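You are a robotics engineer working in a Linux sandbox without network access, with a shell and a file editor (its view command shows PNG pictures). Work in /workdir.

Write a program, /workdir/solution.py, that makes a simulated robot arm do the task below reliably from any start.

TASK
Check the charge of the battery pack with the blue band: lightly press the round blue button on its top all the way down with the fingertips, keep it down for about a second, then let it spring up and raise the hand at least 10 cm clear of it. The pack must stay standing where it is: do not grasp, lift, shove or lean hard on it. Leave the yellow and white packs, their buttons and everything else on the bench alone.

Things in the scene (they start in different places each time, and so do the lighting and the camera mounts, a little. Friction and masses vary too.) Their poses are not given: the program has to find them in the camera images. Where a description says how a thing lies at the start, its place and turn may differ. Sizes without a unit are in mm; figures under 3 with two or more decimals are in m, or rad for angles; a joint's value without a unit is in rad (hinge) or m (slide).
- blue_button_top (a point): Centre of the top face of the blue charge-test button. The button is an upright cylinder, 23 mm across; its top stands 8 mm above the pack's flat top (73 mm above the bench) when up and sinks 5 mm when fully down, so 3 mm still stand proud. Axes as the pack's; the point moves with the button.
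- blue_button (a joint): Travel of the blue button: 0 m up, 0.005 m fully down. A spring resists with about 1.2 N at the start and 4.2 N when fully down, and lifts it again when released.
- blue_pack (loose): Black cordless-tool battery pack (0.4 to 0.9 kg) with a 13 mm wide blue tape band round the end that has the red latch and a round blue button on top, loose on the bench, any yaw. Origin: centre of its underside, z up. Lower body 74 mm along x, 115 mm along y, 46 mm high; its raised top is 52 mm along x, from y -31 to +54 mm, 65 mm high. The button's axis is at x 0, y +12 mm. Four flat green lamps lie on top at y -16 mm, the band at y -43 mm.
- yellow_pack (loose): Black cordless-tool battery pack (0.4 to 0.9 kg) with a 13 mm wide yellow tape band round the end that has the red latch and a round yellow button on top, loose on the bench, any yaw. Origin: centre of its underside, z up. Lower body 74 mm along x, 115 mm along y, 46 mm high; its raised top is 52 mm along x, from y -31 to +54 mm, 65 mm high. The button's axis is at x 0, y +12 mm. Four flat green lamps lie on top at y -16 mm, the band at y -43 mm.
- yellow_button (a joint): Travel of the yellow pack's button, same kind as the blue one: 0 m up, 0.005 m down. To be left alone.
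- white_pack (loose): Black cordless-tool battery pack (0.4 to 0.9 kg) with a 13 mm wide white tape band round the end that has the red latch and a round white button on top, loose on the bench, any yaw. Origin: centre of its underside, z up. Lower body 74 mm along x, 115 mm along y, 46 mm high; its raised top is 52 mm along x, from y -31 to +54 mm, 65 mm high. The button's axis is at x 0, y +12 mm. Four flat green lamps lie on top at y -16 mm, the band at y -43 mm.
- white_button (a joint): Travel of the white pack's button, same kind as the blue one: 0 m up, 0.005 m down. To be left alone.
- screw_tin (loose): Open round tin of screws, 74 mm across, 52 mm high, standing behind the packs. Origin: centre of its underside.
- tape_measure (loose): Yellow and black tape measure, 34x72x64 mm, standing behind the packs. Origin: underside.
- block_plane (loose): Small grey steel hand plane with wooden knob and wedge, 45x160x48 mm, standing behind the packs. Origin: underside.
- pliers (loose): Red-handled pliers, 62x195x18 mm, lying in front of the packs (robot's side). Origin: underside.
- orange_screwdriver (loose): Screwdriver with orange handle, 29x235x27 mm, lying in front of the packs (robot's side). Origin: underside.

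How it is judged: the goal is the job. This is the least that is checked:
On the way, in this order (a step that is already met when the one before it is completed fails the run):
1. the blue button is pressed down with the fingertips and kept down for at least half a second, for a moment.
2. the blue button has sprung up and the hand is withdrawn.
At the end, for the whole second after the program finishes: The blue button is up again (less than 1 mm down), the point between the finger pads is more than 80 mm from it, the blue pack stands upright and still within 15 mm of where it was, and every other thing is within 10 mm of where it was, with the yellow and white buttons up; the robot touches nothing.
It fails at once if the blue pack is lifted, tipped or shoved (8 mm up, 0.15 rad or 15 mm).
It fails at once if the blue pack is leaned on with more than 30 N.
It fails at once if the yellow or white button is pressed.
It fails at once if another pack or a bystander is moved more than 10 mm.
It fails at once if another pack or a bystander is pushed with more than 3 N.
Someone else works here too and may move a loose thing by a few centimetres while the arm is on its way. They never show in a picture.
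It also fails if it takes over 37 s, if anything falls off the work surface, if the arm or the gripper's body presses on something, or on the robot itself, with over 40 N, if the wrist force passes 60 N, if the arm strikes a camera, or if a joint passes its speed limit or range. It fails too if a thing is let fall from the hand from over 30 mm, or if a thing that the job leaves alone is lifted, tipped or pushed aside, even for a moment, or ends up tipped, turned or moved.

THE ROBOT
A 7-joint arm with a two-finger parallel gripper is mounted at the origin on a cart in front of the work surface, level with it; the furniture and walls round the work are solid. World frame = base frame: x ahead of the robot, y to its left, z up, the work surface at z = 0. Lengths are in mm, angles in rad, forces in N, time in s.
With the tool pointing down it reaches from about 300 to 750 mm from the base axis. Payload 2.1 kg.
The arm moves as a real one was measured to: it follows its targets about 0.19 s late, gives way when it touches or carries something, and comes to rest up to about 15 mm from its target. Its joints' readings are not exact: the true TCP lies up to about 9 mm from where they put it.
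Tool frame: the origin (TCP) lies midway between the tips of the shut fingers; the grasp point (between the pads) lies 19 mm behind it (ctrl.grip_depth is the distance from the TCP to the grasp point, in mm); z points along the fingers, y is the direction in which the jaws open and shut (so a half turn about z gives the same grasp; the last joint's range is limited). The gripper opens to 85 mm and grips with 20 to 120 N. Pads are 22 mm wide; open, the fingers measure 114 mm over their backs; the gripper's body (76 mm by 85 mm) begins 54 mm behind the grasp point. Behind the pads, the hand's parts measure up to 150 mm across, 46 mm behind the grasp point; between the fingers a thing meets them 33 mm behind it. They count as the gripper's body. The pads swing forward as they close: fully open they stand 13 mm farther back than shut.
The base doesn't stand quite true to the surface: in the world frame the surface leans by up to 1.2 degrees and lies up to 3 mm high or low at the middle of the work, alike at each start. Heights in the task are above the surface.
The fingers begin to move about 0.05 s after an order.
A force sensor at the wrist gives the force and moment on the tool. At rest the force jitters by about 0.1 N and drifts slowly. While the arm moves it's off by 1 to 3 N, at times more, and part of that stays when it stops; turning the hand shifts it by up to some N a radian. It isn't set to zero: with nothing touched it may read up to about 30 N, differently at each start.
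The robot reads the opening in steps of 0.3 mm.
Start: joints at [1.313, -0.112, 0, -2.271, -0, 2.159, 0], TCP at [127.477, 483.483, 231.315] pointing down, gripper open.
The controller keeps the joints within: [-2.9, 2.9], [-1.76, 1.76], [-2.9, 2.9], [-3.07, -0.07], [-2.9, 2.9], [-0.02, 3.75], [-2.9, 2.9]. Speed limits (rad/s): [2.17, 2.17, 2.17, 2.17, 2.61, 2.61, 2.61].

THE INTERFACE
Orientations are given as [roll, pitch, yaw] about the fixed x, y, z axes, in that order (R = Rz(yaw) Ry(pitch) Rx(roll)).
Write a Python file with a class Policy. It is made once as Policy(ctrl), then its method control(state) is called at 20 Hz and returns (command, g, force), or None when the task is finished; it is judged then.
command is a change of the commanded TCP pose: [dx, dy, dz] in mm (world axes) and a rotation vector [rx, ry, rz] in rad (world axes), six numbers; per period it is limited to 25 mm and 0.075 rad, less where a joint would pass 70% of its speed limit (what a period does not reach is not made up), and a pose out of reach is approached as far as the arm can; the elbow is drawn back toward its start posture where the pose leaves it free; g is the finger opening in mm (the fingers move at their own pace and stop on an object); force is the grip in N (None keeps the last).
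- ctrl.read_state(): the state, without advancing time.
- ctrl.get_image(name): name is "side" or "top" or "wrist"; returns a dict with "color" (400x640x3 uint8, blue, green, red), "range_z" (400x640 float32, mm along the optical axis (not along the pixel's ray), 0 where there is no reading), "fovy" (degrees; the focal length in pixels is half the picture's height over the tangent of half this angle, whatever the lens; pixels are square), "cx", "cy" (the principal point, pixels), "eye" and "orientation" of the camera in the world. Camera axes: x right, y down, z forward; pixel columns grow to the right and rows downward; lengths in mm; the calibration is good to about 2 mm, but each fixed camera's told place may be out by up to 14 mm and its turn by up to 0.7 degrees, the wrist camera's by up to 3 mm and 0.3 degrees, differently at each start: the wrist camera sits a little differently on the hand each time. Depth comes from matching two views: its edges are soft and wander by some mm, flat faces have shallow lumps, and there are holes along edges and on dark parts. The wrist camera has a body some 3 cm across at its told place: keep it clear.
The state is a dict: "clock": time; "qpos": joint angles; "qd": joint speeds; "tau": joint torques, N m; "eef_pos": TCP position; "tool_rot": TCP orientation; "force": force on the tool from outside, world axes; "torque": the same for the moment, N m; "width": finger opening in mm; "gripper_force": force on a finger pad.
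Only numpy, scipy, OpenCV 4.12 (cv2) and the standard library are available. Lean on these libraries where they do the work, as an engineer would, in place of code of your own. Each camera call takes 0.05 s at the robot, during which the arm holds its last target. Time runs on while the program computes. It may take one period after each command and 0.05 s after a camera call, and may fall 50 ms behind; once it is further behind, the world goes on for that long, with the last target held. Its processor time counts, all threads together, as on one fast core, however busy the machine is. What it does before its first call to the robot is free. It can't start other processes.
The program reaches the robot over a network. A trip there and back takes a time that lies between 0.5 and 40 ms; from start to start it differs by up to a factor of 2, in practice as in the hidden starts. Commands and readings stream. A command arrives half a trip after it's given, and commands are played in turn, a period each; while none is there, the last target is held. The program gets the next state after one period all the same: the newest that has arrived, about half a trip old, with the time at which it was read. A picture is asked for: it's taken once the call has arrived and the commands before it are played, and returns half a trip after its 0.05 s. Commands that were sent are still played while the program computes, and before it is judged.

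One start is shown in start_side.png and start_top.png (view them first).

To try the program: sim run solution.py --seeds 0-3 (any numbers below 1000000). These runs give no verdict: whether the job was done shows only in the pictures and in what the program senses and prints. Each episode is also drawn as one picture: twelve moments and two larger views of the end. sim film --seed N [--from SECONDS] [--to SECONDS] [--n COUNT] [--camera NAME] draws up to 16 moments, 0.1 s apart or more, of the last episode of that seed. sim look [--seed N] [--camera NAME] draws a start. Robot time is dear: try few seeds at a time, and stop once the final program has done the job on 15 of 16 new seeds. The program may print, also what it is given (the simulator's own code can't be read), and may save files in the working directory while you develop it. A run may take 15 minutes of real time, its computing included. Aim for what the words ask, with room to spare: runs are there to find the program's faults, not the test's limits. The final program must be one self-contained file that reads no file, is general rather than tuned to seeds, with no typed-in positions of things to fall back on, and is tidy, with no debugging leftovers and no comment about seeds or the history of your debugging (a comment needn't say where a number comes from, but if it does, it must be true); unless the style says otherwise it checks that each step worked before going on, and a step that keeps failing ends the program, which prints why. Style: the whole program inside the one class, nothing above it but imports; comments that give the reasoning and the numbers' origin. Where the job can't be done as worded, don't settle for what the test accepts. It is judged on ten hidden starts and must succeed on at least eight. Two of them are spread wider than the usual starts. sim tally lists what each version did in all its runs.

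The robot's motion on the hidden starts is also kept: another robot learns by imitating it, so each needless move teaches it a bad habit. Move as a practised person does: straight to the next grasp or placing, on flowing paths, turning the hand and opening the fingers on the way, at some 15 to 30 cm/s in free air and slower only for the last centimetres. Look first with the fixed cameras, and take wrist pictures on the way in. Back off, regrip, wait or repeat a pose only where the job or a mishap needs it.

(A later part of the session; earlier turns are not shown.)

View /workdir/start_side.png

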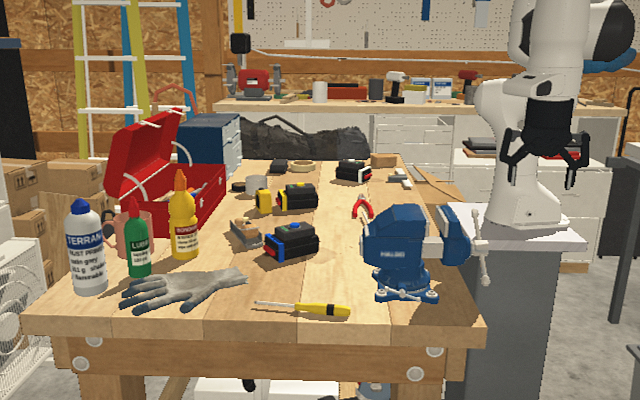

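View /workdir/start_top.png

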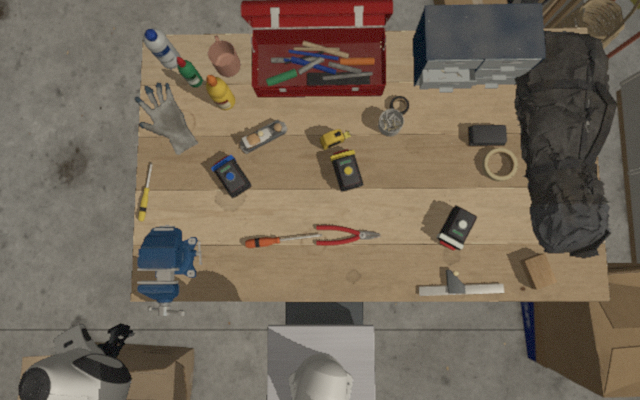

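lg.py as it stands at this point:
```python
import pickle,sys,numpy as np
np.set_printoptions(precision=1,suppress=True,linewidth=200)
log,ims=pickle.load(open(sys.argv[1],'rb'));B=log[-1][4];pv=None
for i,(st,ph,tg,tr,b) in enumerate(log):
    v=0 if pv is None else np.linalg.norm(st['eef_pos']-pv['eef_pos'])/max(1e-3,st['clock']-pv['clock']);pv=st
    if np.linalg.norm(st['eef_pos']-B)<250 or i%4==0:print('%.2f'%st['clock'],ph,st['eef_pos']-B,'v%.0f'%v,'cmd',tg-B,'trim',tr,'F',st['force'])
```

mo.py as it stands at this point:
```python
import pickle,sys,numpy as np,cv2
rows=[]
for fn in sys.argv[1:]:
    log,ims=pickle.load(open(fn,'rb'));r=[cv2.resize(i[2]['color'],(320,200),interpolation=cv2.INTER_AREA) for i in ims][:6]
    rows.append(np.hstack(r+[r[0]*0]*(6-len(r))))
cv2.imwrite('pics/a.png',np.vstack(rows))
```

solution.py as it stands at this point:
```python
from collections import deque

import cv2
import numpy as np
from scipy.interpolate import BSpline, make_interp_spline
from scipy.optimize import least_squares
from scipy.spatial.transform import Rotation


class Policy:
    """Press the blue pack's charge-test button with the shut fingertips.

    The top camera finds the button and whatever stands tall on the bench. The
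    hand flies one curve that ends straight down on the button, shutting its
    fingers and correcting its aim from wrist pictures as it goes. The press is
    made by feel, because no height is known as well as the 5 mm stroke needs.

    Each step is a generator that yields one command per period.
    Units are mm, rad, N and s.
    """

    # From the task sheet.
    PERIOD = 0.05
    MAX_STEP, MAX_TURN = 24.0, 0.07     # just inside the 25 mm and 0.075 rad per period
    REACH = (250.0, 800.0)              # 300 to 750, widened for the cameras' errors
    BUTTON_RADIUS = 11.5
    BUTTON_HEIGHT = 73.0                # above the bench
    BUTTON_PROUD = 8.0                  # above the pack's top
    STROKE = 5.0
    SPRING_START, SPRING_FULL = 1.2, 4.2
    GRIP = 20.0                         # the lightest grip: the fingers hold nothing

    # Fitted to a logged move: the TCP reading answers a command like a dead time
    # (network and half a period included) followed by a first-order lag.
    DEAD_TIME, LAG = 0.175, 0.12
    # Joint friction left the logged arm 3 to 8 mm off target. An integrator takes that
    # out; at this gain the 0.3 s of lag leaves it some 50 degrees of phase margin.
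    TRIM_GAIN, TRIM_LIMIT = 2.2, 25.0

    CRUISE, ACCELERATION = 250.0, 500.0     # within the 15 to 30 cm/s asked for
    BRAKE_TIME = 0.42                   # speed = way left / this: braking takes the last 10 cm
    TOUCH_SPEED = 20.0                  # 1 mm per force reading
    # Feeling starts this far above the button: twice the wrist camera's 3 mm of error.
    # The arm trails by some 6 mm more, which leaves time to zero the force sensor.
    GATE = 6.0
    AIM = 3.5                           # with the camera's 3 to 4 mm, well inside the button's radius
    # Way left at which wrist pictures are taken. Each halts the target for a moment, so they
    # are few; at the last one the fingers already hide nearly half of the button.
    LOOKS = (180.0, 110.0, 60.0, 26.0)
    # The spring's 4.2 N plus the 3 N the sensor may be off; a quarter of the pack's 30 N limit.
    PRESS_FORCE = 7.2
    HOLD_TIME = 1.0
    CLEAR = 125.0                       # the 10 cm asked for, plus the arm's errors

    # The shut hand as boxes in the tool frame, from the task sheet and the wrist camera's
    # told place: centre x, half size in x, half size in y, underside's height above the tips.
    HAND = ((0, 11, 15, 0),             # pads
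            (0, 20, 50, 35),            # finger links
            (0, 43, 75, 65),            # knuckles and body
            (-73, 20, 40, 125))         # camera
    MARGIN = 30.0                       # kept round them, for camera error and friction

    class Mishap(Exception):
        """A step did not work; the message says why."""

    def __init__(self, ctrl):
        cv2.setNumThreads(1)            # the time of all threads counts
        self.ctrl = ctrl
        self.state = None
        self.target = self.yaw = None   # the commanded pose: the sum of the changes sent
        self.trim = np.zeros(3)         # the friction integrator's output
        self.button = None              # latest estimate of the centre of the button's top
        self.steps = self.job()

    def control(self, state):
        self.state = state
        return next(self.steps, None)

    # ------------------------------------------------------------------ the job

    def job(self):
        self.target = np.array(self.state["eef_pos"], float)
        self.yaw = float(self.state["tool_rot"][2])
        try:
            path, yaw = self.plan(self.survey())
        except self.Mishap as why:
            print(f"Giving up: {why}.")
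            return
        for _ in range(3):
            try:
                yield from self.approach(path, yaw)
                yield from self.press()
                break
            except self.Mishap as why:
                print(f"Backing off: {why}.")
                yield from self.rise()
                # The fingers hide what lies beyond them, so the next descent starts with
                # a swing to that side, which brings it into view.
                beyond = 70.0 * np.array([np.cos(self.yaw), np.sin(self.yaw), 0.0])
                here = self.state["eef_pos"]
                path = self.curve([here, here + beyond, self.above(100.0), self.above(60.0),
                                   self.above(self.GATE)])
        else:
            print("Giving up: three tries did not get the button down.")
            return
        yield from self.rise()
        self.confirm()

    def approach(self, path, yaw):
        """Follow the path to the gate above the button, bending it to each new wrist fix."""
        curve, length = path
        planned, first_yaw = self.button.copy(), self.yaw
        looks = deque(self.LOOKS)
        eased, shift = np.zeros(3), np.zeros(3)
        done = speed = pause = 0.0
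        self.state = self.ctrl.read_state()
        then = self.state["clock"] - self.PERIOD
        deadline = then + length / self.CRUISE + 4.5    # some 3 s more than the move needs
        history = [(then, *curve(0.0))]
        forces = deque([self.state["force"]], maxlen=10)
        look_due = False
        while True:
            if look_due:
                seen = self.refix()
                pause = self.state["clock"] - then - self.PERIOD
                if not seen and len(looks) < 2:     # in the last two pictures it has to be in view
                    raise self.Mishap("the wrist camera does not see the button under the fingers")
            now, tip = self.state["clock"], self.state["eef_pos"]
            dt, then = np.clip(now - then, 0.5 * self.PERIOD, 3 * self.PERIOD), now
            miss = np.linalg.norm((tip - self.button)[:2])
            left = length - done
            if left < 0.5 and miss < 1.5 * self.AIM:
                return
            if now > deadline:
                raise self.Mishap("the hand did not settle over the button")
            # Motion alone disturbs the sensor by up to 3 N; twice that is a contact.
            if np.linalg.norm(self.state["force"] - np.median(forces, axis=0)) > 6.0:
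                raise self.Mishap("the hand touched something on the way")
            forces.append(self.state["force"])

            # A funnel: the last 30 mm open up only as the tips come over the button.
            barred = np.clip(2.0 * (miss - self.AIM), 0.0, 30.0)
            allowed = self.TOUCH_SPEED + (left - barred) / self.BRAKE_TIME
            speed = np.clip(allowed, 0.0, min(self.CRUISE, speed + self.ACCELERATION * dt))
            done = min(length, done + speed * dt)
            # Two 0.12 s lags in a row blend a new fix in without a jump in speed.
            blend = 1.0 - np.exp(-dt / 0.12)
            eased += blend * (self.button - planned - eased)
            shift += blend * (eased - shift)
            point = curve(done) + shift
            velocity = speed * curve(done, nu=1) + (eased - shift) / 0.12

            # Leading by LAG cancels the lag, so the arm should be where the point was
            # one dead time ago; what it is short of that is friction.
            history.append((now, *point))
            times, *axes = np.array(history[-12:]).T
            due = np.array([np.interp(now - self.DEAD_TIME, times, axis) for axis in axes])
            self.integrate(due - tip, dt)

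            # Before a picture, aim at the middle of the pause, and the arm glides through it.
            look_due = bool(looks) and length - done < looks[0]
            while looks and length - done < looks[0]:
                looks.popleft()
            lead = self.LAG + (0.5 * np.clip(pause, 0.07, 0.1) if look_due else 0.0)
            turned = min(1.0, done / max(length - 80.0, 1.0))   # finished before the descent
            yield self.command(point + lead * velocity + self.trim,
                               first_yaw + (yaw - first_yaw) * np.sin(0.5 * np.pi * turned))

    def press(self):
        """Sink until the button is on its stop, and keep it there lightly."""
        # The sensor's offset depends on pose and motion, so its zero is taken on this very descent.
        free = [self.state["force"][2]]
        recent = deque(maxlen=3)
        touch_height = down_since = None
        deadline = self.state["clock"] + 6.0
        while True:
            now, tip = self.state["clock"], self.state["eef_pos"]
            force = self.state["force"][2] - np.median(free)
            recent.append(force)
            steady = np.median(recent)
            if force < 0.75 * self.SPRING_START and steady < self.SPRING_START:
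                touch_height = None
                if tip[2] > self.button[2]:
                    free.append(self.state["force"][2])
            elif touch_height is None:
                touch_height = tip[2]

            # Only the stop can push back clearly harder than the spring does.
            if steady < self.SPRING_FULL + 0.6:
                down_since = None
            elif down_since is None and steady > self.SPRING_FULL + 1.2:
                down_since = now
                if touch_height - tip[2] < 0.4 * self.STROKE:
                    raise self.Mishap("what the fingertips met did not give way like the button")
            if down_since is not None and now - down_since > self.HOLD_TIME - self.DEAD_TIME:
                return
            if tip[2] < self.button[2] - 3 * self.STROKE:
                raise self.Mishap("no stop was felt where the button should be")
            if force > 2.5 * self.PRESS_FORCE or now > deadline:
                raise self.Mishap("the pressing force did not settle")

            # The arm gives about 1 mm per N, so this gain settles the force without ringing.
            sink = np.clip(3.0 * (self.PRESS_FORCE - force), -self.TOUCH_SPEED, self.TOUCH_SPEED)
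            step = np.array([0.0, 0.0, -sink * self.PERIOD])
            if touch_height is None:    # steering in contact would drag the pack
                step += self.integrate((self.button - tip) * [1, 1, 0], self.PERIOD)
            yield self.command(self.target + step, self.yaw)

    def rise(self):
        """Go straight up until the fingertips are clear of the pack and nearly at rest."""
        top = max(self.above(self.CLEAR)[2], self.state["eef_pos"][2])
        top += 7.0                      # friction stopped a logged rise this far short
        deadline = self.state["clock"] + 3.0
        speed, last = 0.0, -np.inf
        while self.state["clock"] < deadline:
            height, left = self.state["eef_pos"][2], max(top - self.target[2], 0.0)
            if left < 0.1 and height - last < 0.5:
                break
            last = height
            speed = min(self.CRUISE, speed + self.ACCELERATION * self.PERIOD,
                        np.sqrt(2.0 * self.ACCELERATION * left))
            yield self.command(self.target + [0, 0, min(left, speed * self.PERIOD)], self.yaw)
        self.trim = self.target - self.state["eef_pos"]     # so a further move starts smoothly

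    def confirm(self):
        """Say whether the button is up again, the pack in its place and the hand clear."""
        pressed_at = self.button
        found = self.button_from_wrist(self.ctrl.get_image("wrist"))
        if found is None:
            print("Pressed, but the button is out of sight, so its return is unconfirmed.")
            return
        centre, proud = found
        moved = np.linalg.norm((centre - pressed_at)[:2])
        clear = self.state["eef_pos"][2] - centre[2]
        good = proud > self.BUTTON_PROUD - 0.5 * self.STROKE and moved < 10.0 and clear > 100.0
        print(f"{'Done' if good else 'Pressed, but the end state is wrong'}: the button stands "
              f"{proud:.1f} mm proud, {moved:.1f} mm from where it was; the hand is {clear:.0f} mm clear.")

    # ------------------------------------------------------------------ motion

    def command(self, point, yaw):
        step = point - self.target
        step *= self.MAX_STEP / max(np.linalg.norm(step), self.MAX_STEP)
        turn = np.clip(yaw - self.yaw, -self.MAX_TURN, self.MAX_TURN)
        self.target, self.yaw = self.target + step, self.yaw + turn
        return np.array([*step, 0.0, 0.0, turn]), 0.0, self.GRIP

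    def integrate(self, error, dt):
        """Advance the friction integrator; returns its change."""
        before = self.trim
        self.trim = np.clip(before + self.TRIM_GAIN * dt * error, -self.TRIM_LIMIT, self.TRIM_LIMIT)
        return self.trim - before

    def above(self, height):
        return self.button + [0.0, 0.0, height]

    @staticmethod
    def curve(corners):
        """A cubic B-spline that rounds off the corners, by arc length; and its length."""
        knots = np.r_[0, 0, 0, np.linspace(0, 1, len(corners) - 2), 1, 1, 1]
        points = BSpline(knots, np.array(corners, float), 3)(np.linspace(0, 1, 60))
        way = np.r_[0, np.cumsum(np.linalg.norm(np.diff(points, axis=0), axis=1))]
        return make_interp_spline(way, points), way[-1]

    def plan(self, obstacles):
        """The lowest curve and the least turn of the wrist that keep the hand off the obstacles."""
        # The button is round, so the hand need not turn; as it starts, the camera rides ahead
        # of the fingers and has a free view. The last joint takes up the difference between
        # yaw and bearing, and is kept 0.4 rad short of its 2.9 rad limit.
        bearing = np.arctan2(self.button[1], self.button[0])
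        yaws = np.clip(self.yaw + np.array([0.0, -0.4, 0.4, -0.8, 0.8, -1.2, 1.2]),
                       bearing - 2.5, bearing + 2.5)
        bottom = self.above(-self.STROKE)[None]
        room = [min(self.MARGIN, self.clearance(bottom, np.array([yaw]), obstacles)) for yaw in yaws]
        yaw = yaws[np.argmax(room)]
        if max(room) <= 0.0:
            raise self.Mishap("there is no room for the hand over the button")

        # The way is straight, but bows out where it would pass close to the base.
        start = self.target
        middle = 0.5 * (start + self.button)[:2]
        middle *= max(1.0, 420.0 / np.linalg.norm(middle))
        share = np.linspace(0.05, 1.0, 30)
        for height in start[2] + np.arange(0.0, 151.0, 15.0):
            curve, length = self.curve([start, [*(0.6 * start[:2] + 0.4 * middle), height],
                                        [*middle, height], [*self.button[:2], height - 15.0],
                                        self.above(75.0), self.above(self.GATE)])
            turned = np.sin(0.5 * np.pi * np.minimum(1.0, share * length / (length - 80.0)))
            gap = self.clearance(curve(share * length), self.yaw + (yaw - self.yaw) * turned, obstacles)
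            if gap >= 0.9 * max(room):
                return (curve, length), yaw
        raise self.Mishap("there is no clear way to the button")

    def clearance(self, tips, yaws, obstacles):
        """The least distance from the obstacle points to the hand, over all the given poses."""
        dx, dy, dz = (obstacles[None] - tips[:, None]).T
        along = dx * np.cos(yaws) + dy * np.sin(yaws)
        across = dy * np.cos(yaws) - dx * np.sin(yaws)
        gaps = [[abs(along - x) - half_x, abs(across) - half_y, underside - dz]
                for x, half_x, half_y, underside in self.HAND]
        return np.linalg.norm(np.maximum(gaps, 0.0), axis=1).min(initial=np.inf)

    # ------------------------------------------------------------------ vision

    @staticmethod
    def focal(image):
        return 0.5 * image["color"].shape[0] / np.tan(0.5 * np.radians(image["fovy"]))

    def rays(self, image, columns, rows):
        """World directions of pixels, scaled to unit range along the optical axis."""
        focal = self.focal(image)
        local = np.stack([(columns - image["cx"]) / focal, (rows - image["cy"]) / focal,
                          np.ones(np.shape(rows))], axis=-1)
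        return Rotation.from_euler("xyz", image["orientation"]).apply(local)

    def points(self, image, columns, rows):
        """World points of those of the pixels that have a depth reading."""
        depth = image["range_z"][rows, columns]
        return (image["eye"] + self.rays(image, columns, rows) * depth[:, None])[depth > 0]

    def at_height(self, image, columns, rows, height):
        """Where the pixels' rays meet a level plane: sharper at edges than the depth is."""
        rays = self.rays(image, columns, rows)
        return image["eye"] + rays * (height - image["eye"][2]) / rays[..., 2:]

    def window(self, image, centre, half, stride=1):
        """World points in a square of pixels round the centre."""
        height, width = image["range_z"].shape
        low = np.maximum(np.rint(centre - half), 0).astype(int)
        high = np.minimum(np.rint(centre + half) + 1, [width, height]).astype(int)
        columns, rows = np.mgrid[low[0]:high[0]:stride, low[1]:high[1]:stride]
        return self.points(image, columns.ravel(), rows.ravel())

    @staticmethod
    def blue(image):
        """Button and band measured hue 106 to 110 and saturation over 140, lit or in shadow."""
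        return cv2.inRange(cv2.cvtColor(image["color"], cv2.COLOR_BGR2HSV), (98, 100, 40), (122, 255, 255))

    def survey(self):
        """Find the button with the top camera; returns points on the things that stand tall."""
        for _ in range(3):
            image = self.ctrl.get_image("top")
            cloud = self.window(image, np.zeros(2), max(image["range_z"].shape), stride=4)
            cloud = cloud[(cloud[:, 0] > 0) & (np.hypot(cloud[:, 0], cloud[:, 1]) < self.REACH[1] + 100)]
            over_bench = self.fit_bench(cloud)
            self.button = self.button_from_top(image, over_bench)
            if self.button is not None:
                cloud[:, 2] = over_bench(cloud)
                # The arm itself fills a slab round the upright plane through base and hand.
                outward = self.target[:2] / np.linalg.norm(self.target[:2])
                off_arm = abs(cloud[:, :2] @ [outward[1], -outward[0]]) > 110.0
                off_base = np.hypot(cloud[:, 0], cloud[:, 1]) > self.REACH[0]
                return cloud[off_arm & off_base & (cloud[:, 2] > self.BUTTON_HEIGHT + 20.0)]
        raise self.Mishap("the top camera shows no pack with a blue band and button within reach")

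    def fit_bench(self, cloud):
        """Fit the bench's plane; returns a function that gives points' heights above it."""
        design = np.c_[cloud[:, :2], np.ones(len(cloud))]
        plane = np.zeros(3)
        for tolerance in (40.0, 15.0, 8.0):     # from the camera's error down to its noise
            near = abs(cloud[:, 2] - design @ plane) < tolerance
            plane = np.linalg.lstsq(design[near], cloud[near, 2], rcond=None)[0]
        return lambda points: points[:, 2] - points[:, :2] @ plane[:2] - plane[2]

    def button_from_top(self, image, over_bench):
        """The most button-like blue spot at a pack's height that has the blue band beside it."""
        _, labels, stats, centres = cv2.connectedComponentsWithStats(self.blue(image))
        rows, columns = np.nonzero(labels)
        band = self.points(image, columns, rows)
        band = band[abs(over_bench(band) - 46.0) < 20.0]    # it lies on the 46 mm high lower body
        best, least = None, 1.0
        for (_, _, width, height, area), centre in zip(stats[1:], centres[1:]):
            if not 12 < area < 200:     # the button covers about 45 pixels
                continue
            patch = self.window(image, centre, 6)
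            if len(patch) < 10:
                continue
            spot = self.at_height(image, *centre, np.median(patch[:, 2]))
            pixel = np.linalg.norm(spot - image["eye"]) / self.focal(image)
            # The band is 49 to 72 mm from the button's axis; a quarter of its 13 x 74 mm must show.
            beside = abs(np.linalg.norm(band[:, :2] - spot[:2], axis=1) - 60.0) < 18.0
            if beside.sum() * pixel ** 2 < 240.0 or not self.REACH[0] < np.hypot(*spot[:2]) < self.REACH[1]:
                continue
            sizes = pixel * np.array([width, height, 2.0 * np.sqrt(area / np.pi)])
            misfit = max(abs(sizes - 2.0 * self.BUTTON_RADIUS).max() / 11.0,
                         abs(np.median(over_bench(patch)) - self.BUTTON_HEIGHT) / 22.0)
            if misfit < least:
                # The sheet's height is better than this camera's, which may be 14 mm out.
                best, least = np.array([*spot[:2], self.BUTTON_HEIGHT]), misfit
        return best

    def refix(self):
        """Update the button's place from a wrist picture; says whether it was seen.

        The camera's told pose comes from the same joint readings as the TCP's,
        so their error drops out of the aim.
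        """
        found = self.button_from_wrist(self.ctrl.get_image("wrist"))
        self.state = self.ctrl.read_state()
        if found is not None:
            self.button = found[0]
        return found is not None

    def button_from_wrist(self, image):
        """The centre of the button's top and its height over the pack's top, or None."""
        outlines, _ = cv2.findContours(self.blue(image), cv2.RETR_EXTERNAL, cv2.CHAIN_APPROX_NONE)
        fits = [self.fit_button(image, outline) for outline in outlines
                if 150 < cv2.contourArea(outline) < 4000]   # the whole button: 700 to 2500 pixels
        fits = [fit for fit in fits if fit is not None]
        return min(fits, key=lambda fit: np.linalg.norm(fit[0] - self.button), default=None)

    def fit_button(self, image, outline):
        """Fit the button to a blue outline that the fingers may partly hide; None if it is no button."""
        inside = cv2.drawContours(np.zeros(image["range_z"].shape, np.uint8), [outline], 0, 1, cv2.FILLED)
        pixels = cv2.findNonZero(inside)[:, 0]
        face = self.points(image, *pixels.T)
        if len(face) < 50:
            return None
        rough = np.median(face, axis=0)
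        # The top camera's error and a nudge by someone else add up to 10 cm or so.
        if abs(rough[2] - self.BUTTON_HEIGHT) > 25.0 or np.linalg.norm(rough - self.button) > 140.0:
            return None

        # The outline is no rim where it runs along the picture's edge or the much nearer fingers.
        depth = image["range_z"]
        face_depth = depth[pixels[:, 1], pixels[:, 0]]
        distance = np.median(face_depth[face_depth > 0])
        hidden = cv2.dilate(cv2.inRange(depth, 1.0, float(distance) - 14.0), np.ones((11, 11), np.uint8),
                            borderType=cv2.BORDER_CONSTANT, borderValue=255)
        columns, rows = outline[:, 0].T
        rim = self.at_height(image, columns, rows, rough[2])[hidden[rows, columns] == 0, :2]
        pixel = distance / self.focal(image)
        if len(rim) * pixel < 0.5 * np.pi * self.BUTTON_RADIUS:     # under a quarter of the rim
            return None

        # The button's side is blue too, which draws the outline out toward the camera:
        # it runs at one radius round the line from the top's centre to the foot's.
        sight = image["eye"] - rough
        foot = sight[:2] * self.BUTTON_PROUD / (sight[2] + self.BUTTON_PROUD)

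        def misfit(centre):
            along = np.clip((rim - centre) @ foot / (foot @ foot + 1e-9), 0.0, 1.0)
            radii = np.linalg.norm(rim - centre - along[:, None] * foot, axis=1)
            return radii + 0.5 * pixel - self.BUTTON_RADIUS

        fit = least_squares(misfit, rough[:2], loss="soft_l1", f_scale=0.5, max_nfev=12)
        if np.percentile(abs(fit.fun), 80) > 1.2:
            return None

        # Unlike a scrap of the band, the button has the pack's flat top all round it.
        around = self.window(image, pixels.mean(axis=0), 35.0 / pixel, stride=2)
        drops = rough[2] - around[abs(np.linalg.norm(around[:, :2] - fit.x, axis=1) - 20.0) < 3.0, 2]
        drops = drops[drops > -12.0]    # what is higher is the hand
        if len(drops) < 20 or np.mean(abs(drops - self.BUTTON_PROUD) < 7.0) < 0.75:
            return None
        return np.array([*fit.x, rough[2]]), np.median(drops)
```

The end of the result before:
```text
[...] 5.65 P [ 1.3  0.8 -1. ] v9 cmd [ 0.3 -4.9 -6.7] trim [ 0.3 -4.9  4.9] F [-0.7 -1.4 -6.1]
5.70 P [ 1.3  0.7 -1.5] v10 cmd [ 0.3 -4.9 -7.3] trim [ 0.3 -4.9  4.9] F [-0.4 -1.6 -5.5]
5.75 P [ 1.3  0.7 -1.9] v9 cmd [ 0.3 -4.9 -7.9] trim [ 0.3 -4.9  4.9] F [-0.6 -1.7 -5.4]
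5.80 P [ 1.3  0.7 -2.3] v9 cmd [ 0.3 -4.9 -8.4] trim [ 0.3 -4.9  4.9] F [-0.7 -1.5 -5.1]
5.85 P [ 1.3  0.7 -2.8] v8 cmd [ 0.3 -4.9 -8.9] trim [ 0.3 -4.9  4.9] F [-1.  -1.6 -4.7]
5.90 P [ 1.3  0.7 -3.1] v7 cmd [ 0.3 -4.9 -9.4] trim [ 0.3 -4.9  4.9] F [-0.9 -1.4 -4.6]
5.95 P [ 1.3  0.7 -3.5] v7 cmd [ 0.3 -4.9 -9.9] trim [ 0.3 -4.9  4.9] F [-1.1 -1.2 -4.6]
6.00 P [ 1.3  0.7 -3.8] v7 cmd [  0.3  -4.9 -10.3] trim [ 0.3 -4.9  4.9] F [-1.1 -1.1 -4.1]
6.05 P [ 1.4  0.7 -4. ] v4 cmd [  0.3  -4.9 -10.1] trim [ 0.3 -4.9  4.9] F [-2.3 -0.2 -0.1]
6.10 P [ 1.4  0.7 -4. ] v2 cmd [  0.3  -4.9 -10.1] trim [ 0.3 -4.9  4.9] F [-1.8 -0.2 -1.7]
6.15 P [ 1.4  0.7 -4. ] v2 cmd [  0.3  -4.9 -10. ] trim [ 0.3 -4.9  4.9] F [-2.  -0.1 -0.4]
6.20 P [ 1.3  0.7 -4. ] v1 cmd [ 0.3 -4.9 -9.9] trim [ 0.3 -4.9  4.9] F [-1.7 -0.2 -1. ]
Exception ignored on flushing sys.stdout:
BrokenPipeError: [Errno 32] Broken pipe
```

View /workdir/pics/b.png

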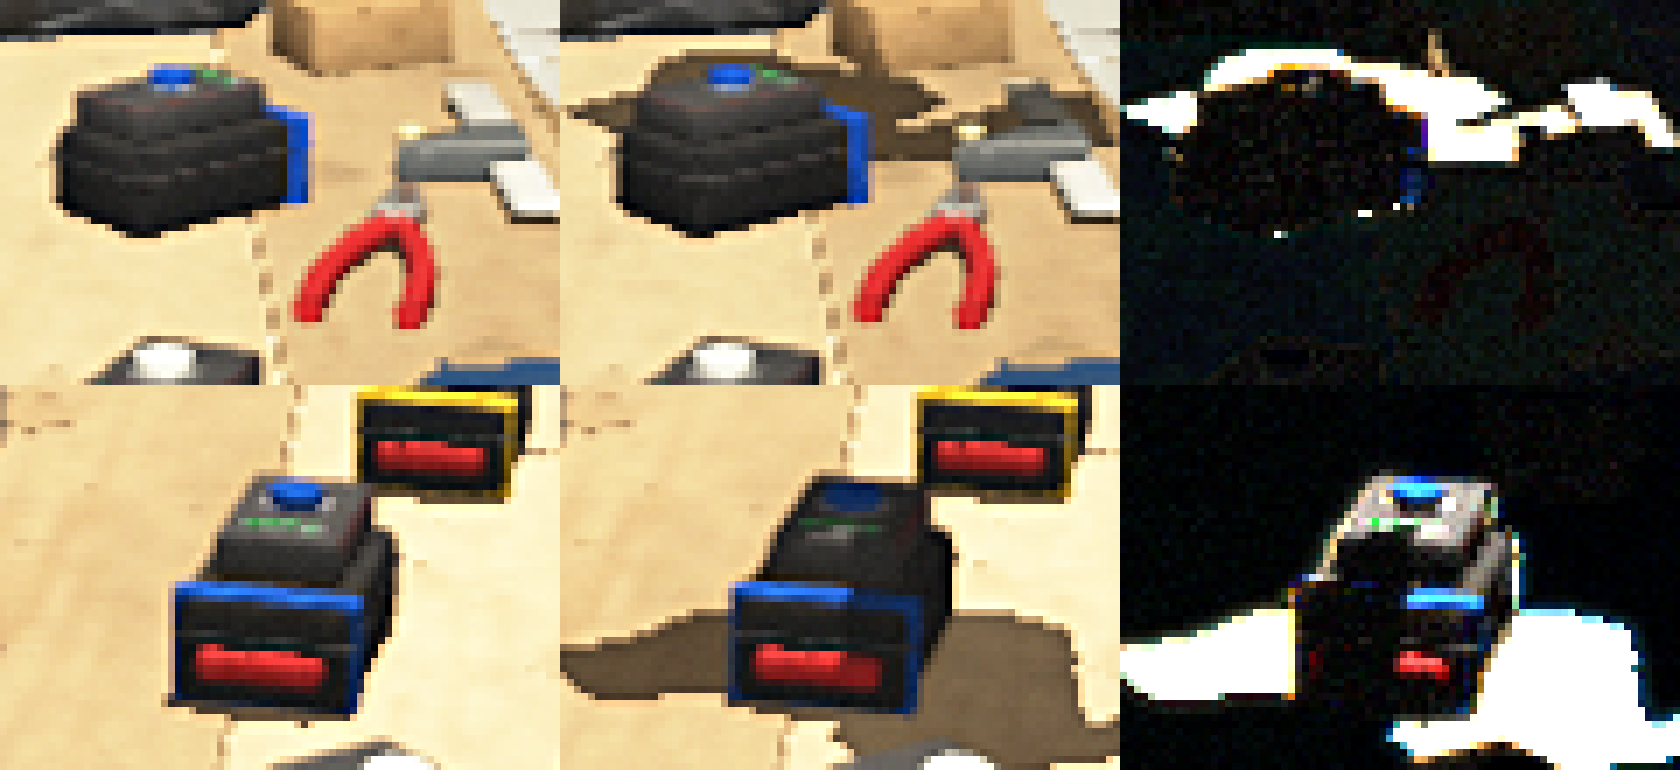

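```bash
cd /workdir; python3 lg.py data/run_34914.pkl | sed -n '24,112p' | awk 'NR%2==0'; python3 mo.py data/run_23477.pkl data/run_37929.pkl data/run_34914.pkl
```

View /workdir/pics/a.png

```text
2.92 A [-8.5  2.9 86.6] v225 cmd [ 3.4  8.8 42.1] trim [ 1.7 10.   0.3] F [-4.8 -0.5 -0.5]
3.09 A [-6.2  1.7 54.6] v166 cmd [ 3.5  9.  32.6] trim [ 3.4 10.1  3.5] F [-7.3 -1.  -3.4]
3.19 A [-6.5  4.6 41.4] v123 cmd [ 4.7  8.1 30.6] trim [4.7 9.2 5.4] F [-6.2 -0.7 -2.3]
3.38 A [-6.4  8.  28.5] v61 cmd [ 7.3  5.5 26.3] trim [7.3 5.9 7.5] F [-6.5  0.1 -2.3]
3.48 A [-5.9  7.6 26.6] v16 cmd [ 8.6  3.8 25.5] trim [8.6 4.  8. ] F [-6.5 -0.4 -2.4]
3.58 A [-5.   6.2 26.5] v19 cmd [ 9.8  2.3 21.9] trim [9.8 2.4 7.6] F [-6.6 -0.5 -1.9]
3.67 A [-3.6  4.9 26.5] v19 cmd [10.6  1.2 17.3] trim [10.6  1.2  6.4] F [-7.  -0.2 -2.2]
3.77 A [-2.4  3.8 25.2] v24 cmd [11.2  0.2 12.4] trim [11.2  0.2  4.7] F [-7.  -0.1 -1.5]
3.88 A [-1.4  2.7 22. ] v40 cmd [11.6 -0.4  7.9] trim [11.6 -0.4  2.9] F [-7.1 -0.1 -2.2]
3.98 A [-0.7  1.5 16.9] v55 cmd [11.7 -0.8  4.8] trim [11.7 -0.8  1.5] F [-7.2 -1.  -1.8]
4.08 P [-0.2  0.8 11.4] v56 cmd [11.8 -1.1  2.8] trim [11.8 -1.   1.5] F [-7.3 -0.4 -2.6]
4.17 P [0.2 0.3 6.7] v45 cmd [11.8 -1.1  0.8] trim [11.8 -1.1  1.5] F [-7.3 -1.5 -2.2]
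4.28 P [ 0.4 -0.   3.4] v29 cmd [11.7 -1.2 -1.2] trim [11.7 -1.2  1.5] F [-6.9 -0.7 -2.7]
4.38 P [0.4 0.  1.7] v12 cmd [11.7 -1.2 -2.9] trim [11.7 -1.2  1.5] F [-7.4 -0.9 -0.8]
4.47 P [ 0.5 -0.   1.4] v2 cmd [11.7 -1.2 -4.4] trim [11.7 -1.2  1.5] F [-7.7 -0.8 -0.3]
4.58 P [ 0.5 -0.   1.1] v3 cmd [11.7 -1.2 -5.9] trim [11.7 -1.2  1.5] F [-7.8 -0.6 -0.1]
4.67 P [ 0.5 -0.1  0.6] v6 cmd [11.7 -1.2 -7.4] trim [11.7 -1.2  1.5] F [-7.8 -0.7  0.1]
4.78 P [ 0.5 -0.1 -0.2] v8 cmd [11.7 -1.2 -8.6] trim [11.7 -1.2  1.5] F [-7.9 -1.   0.7]
4.88 P [ 0.6 -0.1 -1. ] v8 cmd [11.7 -1.2 -9.7] trim [11.7 -1.2  1.5] F [-7.9 -0.7  1.3]
4.97 P [ 0.6 -0.1 -1.7] v6 cmd [ 11.7  -1.2 -10.7] trim [11.7 -1.2  1.5] F [-8.4 -0.9  1.3]
5.08 P [ 0.6 -0.1 -2.1] v5 cmd [ 11.7  -1.2 -11.7] trim [11.7 -1.2  1.5] F [-8.5 -0.6  1.5]
5.17 P [ 0.6 -0.1 -2.6] v5 cmd [ 11.7  -1.2 -12.6] trim [11.7 -1.2  1.5] F [-8.6 -0.6  1.8]
5.28 P [ 0.6 -0.1 -2.9] v2 cmd [ 11.7  -1.2 -13.1] trim [11.7 -1.2  1.5] F [-9.2 -1.   3.7]
5.38 P [ 0.6 -0.1 -2.9] v0 cmd [ 11.7  -1.2 -13.2] trim [11.7 -1.2  1.5] F [-9.6 -1.   4.7]
5.47 P [ 0.7 -0.1 -3. ] v1 cmd [ 11.7  -1.2 -13.1] trim [11.7 -1.2  1.5] F [-9.8 -1.2  5.1]
5.58 P [ 0.7 -0.2 -3. ] v1 cmd [ 11.7  -1.2 -12.9] trim [11.7 -1.2  1.5] F [-10.3  -1.4   5.6]
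5.67 P [ 0.7 -0.1 -3. ] v1 cmd [ 11.7  -1.2 -12.5] trim [11.7 -1.2  1.5] F [-10.7  -1.5   6.1]
5.78 P [ 0.8 -0.1 -3.1] v1 cmd [ 11.7  -1.2 -12. ] trim [11.7 -1.2  1.5] F [-11.2  -1.6   6.3]
5.88 P [ 0.9 -0.1 -3. ] v1 cmd [ 11.7  -1.2 -11.9] trim [11.7 -1.2  1.5] F [-10.2  -1.3   5.2]
5.97 P [ 0.9 -0.1 -3. ] v0 cmd [ 11.7  -1.2 -11.7] trim [11.7 -1.2  1.5] F [-10.6  -1.4   5.4]
6.08 P [ 0.9 -0.1 -3. ] v1 cmd [ 11.7  -1.2 -11.4] trim [11.7 -1.2  1.5] F [-10.8  -1.5   5.7]
6.17 R [ 1.  -0.1 -3. ] v1 cmd [ 11.7  -1.2 -10. ] trim [11.7 -1.2  1.5] F [-10.2  -1.3   4.7]
6.28 R [ 1.  -0.1 -2.9] v1 cmd [11.7 -1.2 -3.8] trim [11.7 -1.2  1.5] F [-10.1  -1.3   5. ]
6.38 R [ 1.2 -0.  -2.9] v2 cmd [11.7 -1.2  7.5] trim [11.7 -1.2  1.5] F [-9.9 -1.4  3.7]
6.47 R [ 1.7  0.1 -2.4] v10 cmd [11.7 -1.2 23.7] trim [11.7 -1.2  1.5] F [-9.8 -1.5  1.1]
6.58 R [3.7 0.6 0.4] v44 cmd [11.7 -1.2 45. ] trim [11.7 -1.2  1.5] F [-9.5 -0.8 -1.1]
6.67 R [7.7 1.8 7.9] v101 cmd [11.7 -1.2 70. ] trim [11.7 -1.2  1.5] F [-6.5 -0.7 -3.5]
6.78 R [10.6  2.7 21.6] v158 cmd [11.7 -1.2 93.6] trim [11.7 -1.2  1.5] F [-7.3 -0.4 -4.7]
6.88 R [12.2  3.3 43.1] v233 cmd [ 11.7  -1.2 111.8] trim [11.7 -1.2  1.5] F [-6.7 -0.3 -3.8]
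6.97 R [12.8  3.7 69.4] v269 cmd [ 11.7  -1.2 124.6] trim [11.7 -1.2  1.5] F [-5.5 -0.9 -2.1]
7.08 R [12.6  3.9 95. ] v247 cmd [ 11.7  -1.2 131.7] trim [11.7 -1.2  1.5] F [-7.5 -1.  -1.3]
7.17 R [ 11.9   3.8 115. ] v181 cmd [ 11.7  -1.2 132. ] trim [11.7 -1.2  1.5] F [-7.1 -0.9 -0.8]
7.28 R [ 11.4   3.6 126.9] v99 cmd [ 11.7  -1.2 132. ] trim [11.7 -1.2  1.5] F [-6.8 -0.6 -0.5]
7.38 R [ 11.3   3.5 130.8] v20 cmd [ 11.7  -1.2 132. ] trim [11.7 -1.2  1.5] F [-6.8 -0.4 -1.5]
```

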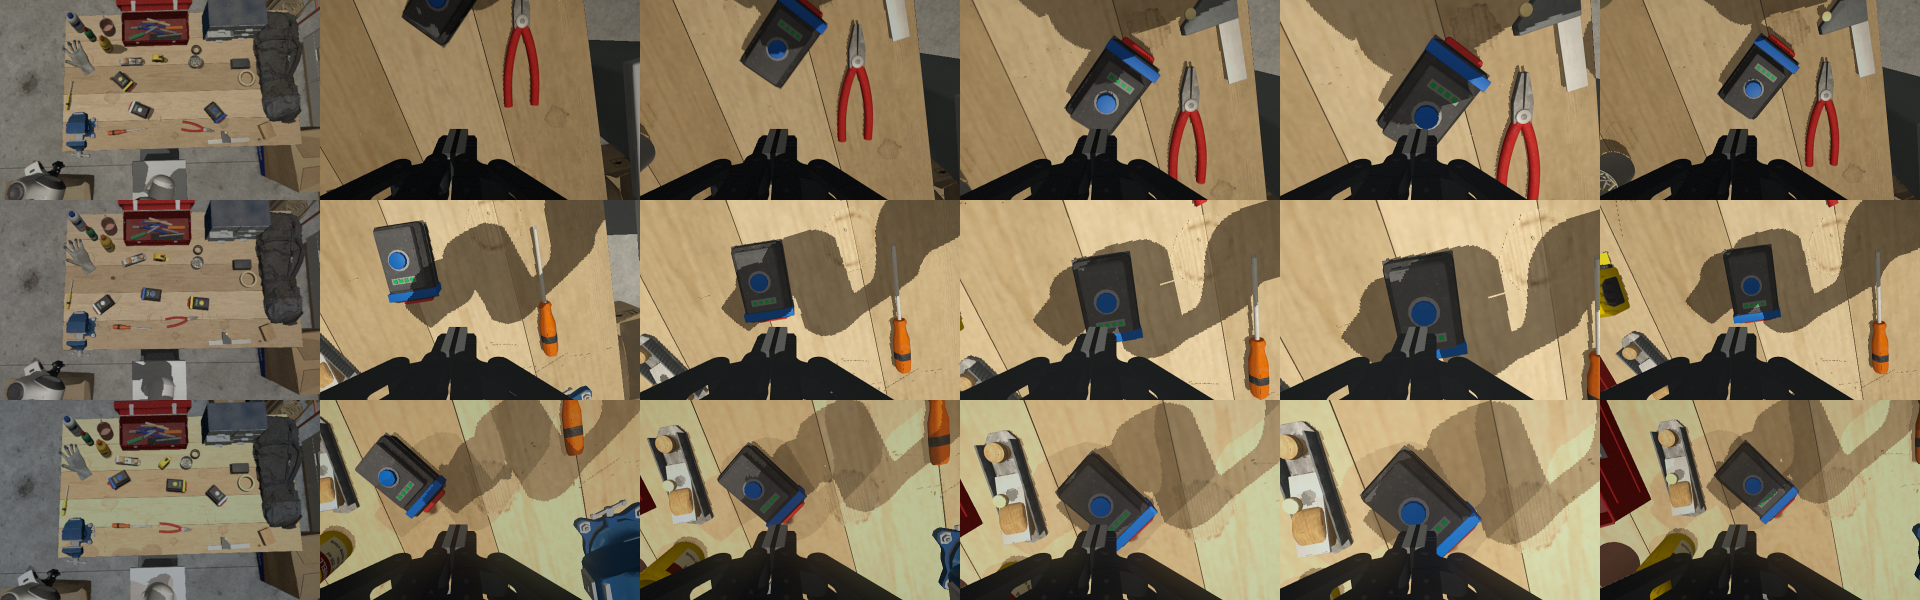

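```bash
cd /workdir; python3 - <<'E'
s=open('solution.py').read()
def rep(a,b):
    global s
    assert s.count(a)==1,a
    s=s.replace(a,b)
rep("2.0 * (miss - self.AIM)","1.2 * (miss - self.AIM)")
rep("""twice the wrist camera's 3 mm of error.""","""twice the wrist camera's 3 to 4 mm of error.""")
rep("some 6 mm more","some 5 mm more")
rep("GATE = 6.0","GATE = 7.0")
rep('free = [self.state["force"][2]]','free = [self.state["force"]]')
rep('free.append(self.state["force"][2])','free.append(self.state["force"])')
rep('force = self.state["force"][2] - np.median(free)','*sideways, force = self.state["force"] - np.median(free, axis=0)')
rep("""            # The arm gives about 1 mm per N, so this gain settles the force without ringing.
            sink = np.clip(3.0 * (self""","""            sink = np.clip(self.GIVE * (self""")
rep("""            if touch_height is None:    # steering in contact would drag the pack
                step += self.integrate((self.button - tip) * [1, 1, 0], self.PERIOD)
""","""            if touch_height is None:
                step += self.integrate((self.button - tip) * [1, 1, 0], self.PERIOD)
            else:                       # steering now would drag the pack, so give way instead
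                step[:2] = self.GIVE * self.PERIOD * np.array(sideways)
""")
rep("""    HOLD_TIME = 1.0
""","""    # mm/s per N of force error. The logged arm gave about 1 mm per N, so the force
    # settles in a third of a second, about as fast as the lag allows without ringing.
    GIVE = 3.0
    HOLD_TIME = 1.0
""")
open('solution.py','w').write(s)
E
cat solution.py dbg.txt > dev.py
cat dev.py - > faultA.py <<'E'
_D=Policy
class Policy(_D):
    n=0
    def survey(s):
        o=super().survey();s.button=s.button+[-10,-45,0];return o
    def button_from_wrist(s,im):
        s.n+=1;r=super().button_from_wrist(im);return r if s.n>2 else None
E
cat dev.py - > faultB.py <<'E'
_D=Policy
class Policy(_D):
    n=0
    def button_from_wrist(s,im):
        s.n+=1;r=super().button_from_wrist(im)
        if s.n<=2:s.k=(r[0]+[0,-30,0],r[1])
        return r if s.n>4 else s.k
E
sim run faultA.py --seeds 4 | tee outA.txt; sim run faultB.py --seeds 3 | tee outB.txt;  python3 lg.py data/run_34914.pkl | awk 'NR>20&&NR%3==0'
```

```text
seed 4: ran (10.81 s)
  peaks (forces smoothed over 0.04 s; joint_speed as a share of its limit): {'wrist_N': 8.92, 'joint_speed': 0.47}
  printed:
    plan [658.7 165.8  73. ] 712 turn 0.00 zmax 230
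     fix t=2.47 [-90.1  55.9 138.9] (array([682.4, 206. ,  83.9]), 7.6) 19ms
     fix t=2.74 [-34.9  19.3 123.4] (array([681. , 204.8,  82.9]), 7.4) 20ms
     fix t=3.02 [-7.6 -0.1 75.3] None 12ms
    Backing off: the wrist camera does not see the button under the fingers.
    plan [658.7 165.8  73. ] 179 turn 0.00 zmax 203
     fix t=4.19 [  2.8  13.9 129.8] (array([681. , 203.2,  83. ]), 7.6) 12ms
     fix t=4.67 [ -4.9  30.  125.1] (array([682.1, 202.4,  83.3]), 7.7) 12ms
     fix t=4.95 [-1.1  3.1 74.8] (array([680.8, 203.7,  83. ]), 7.7) 24ms
     fix t=5.22 [ 5.2 -4.8 37.8] (array([680.9, 204.8,  83. ]), 7.9) 16ms
     fix t=9.35 [  0.   -0.1 131.6] (array([682.5, 202.8,  82.9]), 7.5) 12ms
    Done: the button stands 7.5 mm proud, 2.5 mm from where it was; the hand is 132 mm clear.
     press: touch z +3.2 stroke 5.2..6.1 Fmax 8.7 Fend 8.2 Flat 1.8 down 1.20s aim [-0.3 -0.8] q7 -1.05
    data/run_34914.pkl
seed 4 drawn, picture: /workdir/pics/film_11_4.png
1 run
seed 3: ran (14.35 s)
  peaks (forces smoothed over 0.04 s; joint_speed as a share of its limit): {'wrist_N': 9.47, 'joint_speed': 0.33}
  printed:
    plan [543.7  20.7  73. ] 715 turn 0.00 zmax 230
     fix t=2.47 [-77.7  79.8 143.7] (array([551.5,  29.9,  80.5]), 7.6) 24ms
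     fix t=2.74 [-39.   53.4 119.1] (array([549.6,  29. ,  79.9]), 7.6) 12ms
     fix t=3.02 [-0.2  2.  78.6] (array([548.4,  29.9,  79.8]), 7.9) 16ms
     fix t=3.30 [ 3.1  2.1 34.2] (array([548.3,  29.5,  79.9]), 8.0) 8ms
    Backing off: what the fingertips met did not give way like the button.
    plan [549.6  -1.   79.9] 174 turn 0.00 zmax 209
     fix t=6.38 [  5.1   0.1 129.3] (array([548.3,  27.6,  79.5]), 7.5) 20ms
     fix t=6.81 [  8.4  25.1 127.7] (array([549.7,  27.4,  80. ]), 7.7) 16ms
    Backing off: the hand touched something on the way.
    plan [549.7  27.4  80. ] 177 turn 0.00 zmax 208
     fix t=7.78 [  2.8  12.8 128.1] (array([549.4,  27.8,  80.1]), 7.8) 12ms
     fix t=8.26 [  4.4  48.2 122.7] (array([550.2,  27.5,  80.3]), 7.8) 12ms
     fix t=8.53 [-2.4  2.7 78.8] (array([548.9,  28.9,  80.1]), 7.7) 16ms
     fix t=8.82 [-0.2 -7.3 39.3] (array([549. ,  30.1,  80.3]), 7.8) 12ms
     fix t=12.89 [ -1.4   4.  129.6] (array([549.4,  27.8,  80.1]), 7.7) 16ms
    Done: the button stands 7.7 mm proud, 2.3 mm from where it was; the hand is 130 mm clear.
     press: touch z +0.5 stroke 5.0..5.9 Fmax 8.9 Fend 8.2 Flat 3.8 down 7.01s aim [-0.   1.3] q7 -1.27
    data/run_37929.pkl
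seed 3 drawn, picture: /workdir/pics/film_12_3.png
1 run
2.64 A [-75.2  -7.7 121. ] v259 cmd [-25.4 -28.2  84.4] trim [-1.3  9.7  0.2] F [-5.8 -1.3 -0.7]
2.87 A [-39.3 -31.8  95.3] v230 cmd [-22.8 -28.7  46.8] trim [-0.7 10.4 -0.1] F [-6.3 -1.1 -1.8]
3.09 R [-29.1 -37.9  50.5] v202 cmd [-21.7 -28.3  29.1] trim [-0.2 11.1  0.3] F [-7.3 -1.4 -3.3]
3.24 R [-29.  -32.8  27.7] v125 cmd [-21.7 -28.3  40.3] trim [-0.2 11.1  0.3] F [-6.8 -0.  -4.3]
3.39 R [-28.9 -30.2  23.7] v29 cmd [-21.7 -28.3  62.8] trim [-0.2 11.1  0.3] F [-6.7 -0.4 -2.9]
3.54 R [-21.7 -27.8  35.2] v115 cmd [-21.7 -28.3  93.7] trim [-0.2 11.1  0.3] F [-6.7 -0.4 -3.1]
3.69 R [-18.7 -26.1  59.2] v189 cmd [-21.7 -28.3 114.8] trim [-0.2 11.1  0.3] F [-7.4 -0.9 -3.1]
3.84 R [-18.  -25.2  90.9] v209 cmd [-21.7 -28.3 122. ] trim [-0.2 11.1  0.3] F [-7.1 -0.3 -1. ]
3.99 R [-18.6 -24.9 114.1] v119 cmd [-21.7 -28.3 122. ] trim [-0.2 11.1  0.3] F [-7.  -1.2 -1.2]
4.14 A [-19.2 -25.  120.1] v7 cmd [-20.4 -23.3 122. ] trim [-2.5 -3.3  1.9] F [-7.1 -0.8 -1.3]
4.38 A [-20.3 -23.1 119. ] v23 cmd [  7.8  42.6 127.8] trim [-1.3 -1.7  2.6] F [-7.  -0.8 -2.3]
4.53 A [-17.9  -6.7 123.3] v195 cmd [  8.5  24.6 101.7] trim [3.8 6.3 3.8] F [-7.6 -2.6 -3. ]
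4.75 A [ -4.4  29.4 113.3] v148 cmd [10.6  5.9 63.8] trim [10.5 10.5  0.8] F [-6.8  1.6 -0.2]
4.90 A [-1.8  7.7 83.3] v250 cmd [13.3  5.9 39.9] trim [12.5  9.7  0.6] F [-6.5 -0.9 -2.2]
5.12 A [ 5.1 -8.5 50.1] v143 cmd [11.4 11.9 28.9] trim [11.3 13.3  3.2] F [-6.5 -0.8 -3.5]
5.35 A [ 3.6  0.5 27.8] v83 cmd [ 9.4 13.7 18. ] trim [ 9.4 13.9  5.3] F [-7.6 -0.4 -3.1]
5.50 A [ 2.5  4.1 22.1] v34 cmd [ 8.5 12.5 14.5] trim [ 8.5 12.6  5.5] F [-6.8 -0.5 -2.1]
5.65 A [ 1.4  4.4 18.4] v24 cmd [ 7.9 11.  10.4] trim [ 7.9 11.   4.4] F [-7.  -0.4 -2.3]
5.80 P [ 0.5  3.3 15.2] v24 cmd [7.7 9.7 6.7] trim [7.7 9.7 3.2] F [-7.  -0.3 -1.9]
5.95 P [-0.1  1.5 11.6] v28 cmd [7.7 9.  3.7] trim [7.7 9.  3.2] F [-7.4 -0.8 -2.2]
6.10 P [-0.4 -0.1  8.1] v23 cmd [7.8 8.9 0.7] trim [7.8 8.9 3.2] F [-6.9 -0.5 -2.3]
6.25 P [-0.5 -0.8  5.1] v19 cmd [ 7.9  9.1 -2.3] trim [7.9 9.1 3.2] F [-7.  -0.6 -1.7]
6.40 P [-0.4 -0.7  2.3] v17 cmd [ 8.   9.2 -5.1] trim [8.  9.3 3.2] F [-7.3 -1.4 -0.6]
6.55 P [-0.4 -0.8  1.2] v4 cmd [ 7.7  9.  -7.6] trim [8.  9.3 3.2] F [-7.6 -1.1  0.1]
6.70 P [-0.4 -0.8  0.4] v7 cmd [ 7.4  8.7 -9.7] trim [8.  9.3 3.2] F [-7.4 -1.3  0.4]
6.85 P [-0.4 -0.7 -0.8] v8 cmd [  7.2   8.6 -11.6] trim [8.  9.3 3.2] F [-7.4 -0.8  1.1]
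7.00 P [-0.4 -0.8 -1.8] v6 cmd [  7.1   8.5 -13.2] trim [8.  9.3 3.2] F [-7.4 -1.2  1.6]
7.15 P [-0.4 -0.8 -2.5] v5 cmd [  6.8   8.3 -14.6] trim [8.  9.3 3.2] F [-7.5 -1.1  2.1]
7.30 P [-0.3 -0.8 -2.8] v2 cmd [  6.4   8.  -15.2] trim [8.  9.3 3.2] F [-7.9 -1.1  4.2]
7.45 P [-0.3 -0.8 -2.8] v1 cmd [  5.9   7.8 -15.4] trim [8.  9.3 3.2] F [-8.4 -1.1  5. ]
7.60 P [-0.3 -0.8 -2.9] v1 cmd [  5.2   7.6 -15.2] trim [8.  9.3 3.2] F [-8.6 -1.1  5.7]
7.75 P [-0.3 -0.8 -2.9] v1 cmd [  4.4   7.4 -14.9] trim [8.  9.3 3.2] F [-8.8 -1.2  6.2]
7.90 P [-0.3 -0.8 -2.9] v0 cmd [  3.6   7.1 -14.3] trim [8.  9.3 3.2] F [-8.8 -1.1  6.3]
8.05 P [-0.3 -0.8 -2.9] v0 cmd [  2.7   6.9 -13.8] trim [8.  9.3 3.2] F [-8.7 -1.1  6.1]
8.20 R [-0.3 -0.8 -2.9] v1 cmd [ 2.7  6.9 -6.3] trim [8.  9.3 3.2] F [-8.3 -1.   5.7]
8.35 R [-0.3 -0.8 -2.6] v3 cmd [ 2.7  6.9 12.4] trim [8.  9.3 3.2] F [-7.6 -0.5  2. ]
8.50 R [ 0.3 -0.7  0. ] v34 cmd [ 2.7  6.9 42.4] trim [8.  9.3 3.2] F [-10.1  -1.   -0.8]
8.65 R [ 2.8  0.  12.7] v111 cmd [ 2.7  6.9 79.9] trim [8.  9.3 3.2] F [-6.7 -0.9 -3.7]
8.80 R [ 2.5  0.  41.1] v230 cmd [  2.7   6.9 110.2] trim [8.  9.3 3.2] F [-6.2 -0.4 -3.2]
8.95 R [ 2.   0.4 81.1] v270 cmd [  2.7   6.9 128.2] trim [8.  9.3 3.2] F [-5.7  0.3 -1.7]
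9.10 R [  0.9   0.4 114.3] v188 cmd [  2.7   6.9 132. ] trim [8.  9.3 3.2] F [-6.6 -0.8  0.1]
9.25 R [  0.1   0.1 130.2] v65 cmd [  2.7   6.9 132. ] trim [8.  9.3 3.2] F [-6.8 -0.9 -1.1]
```

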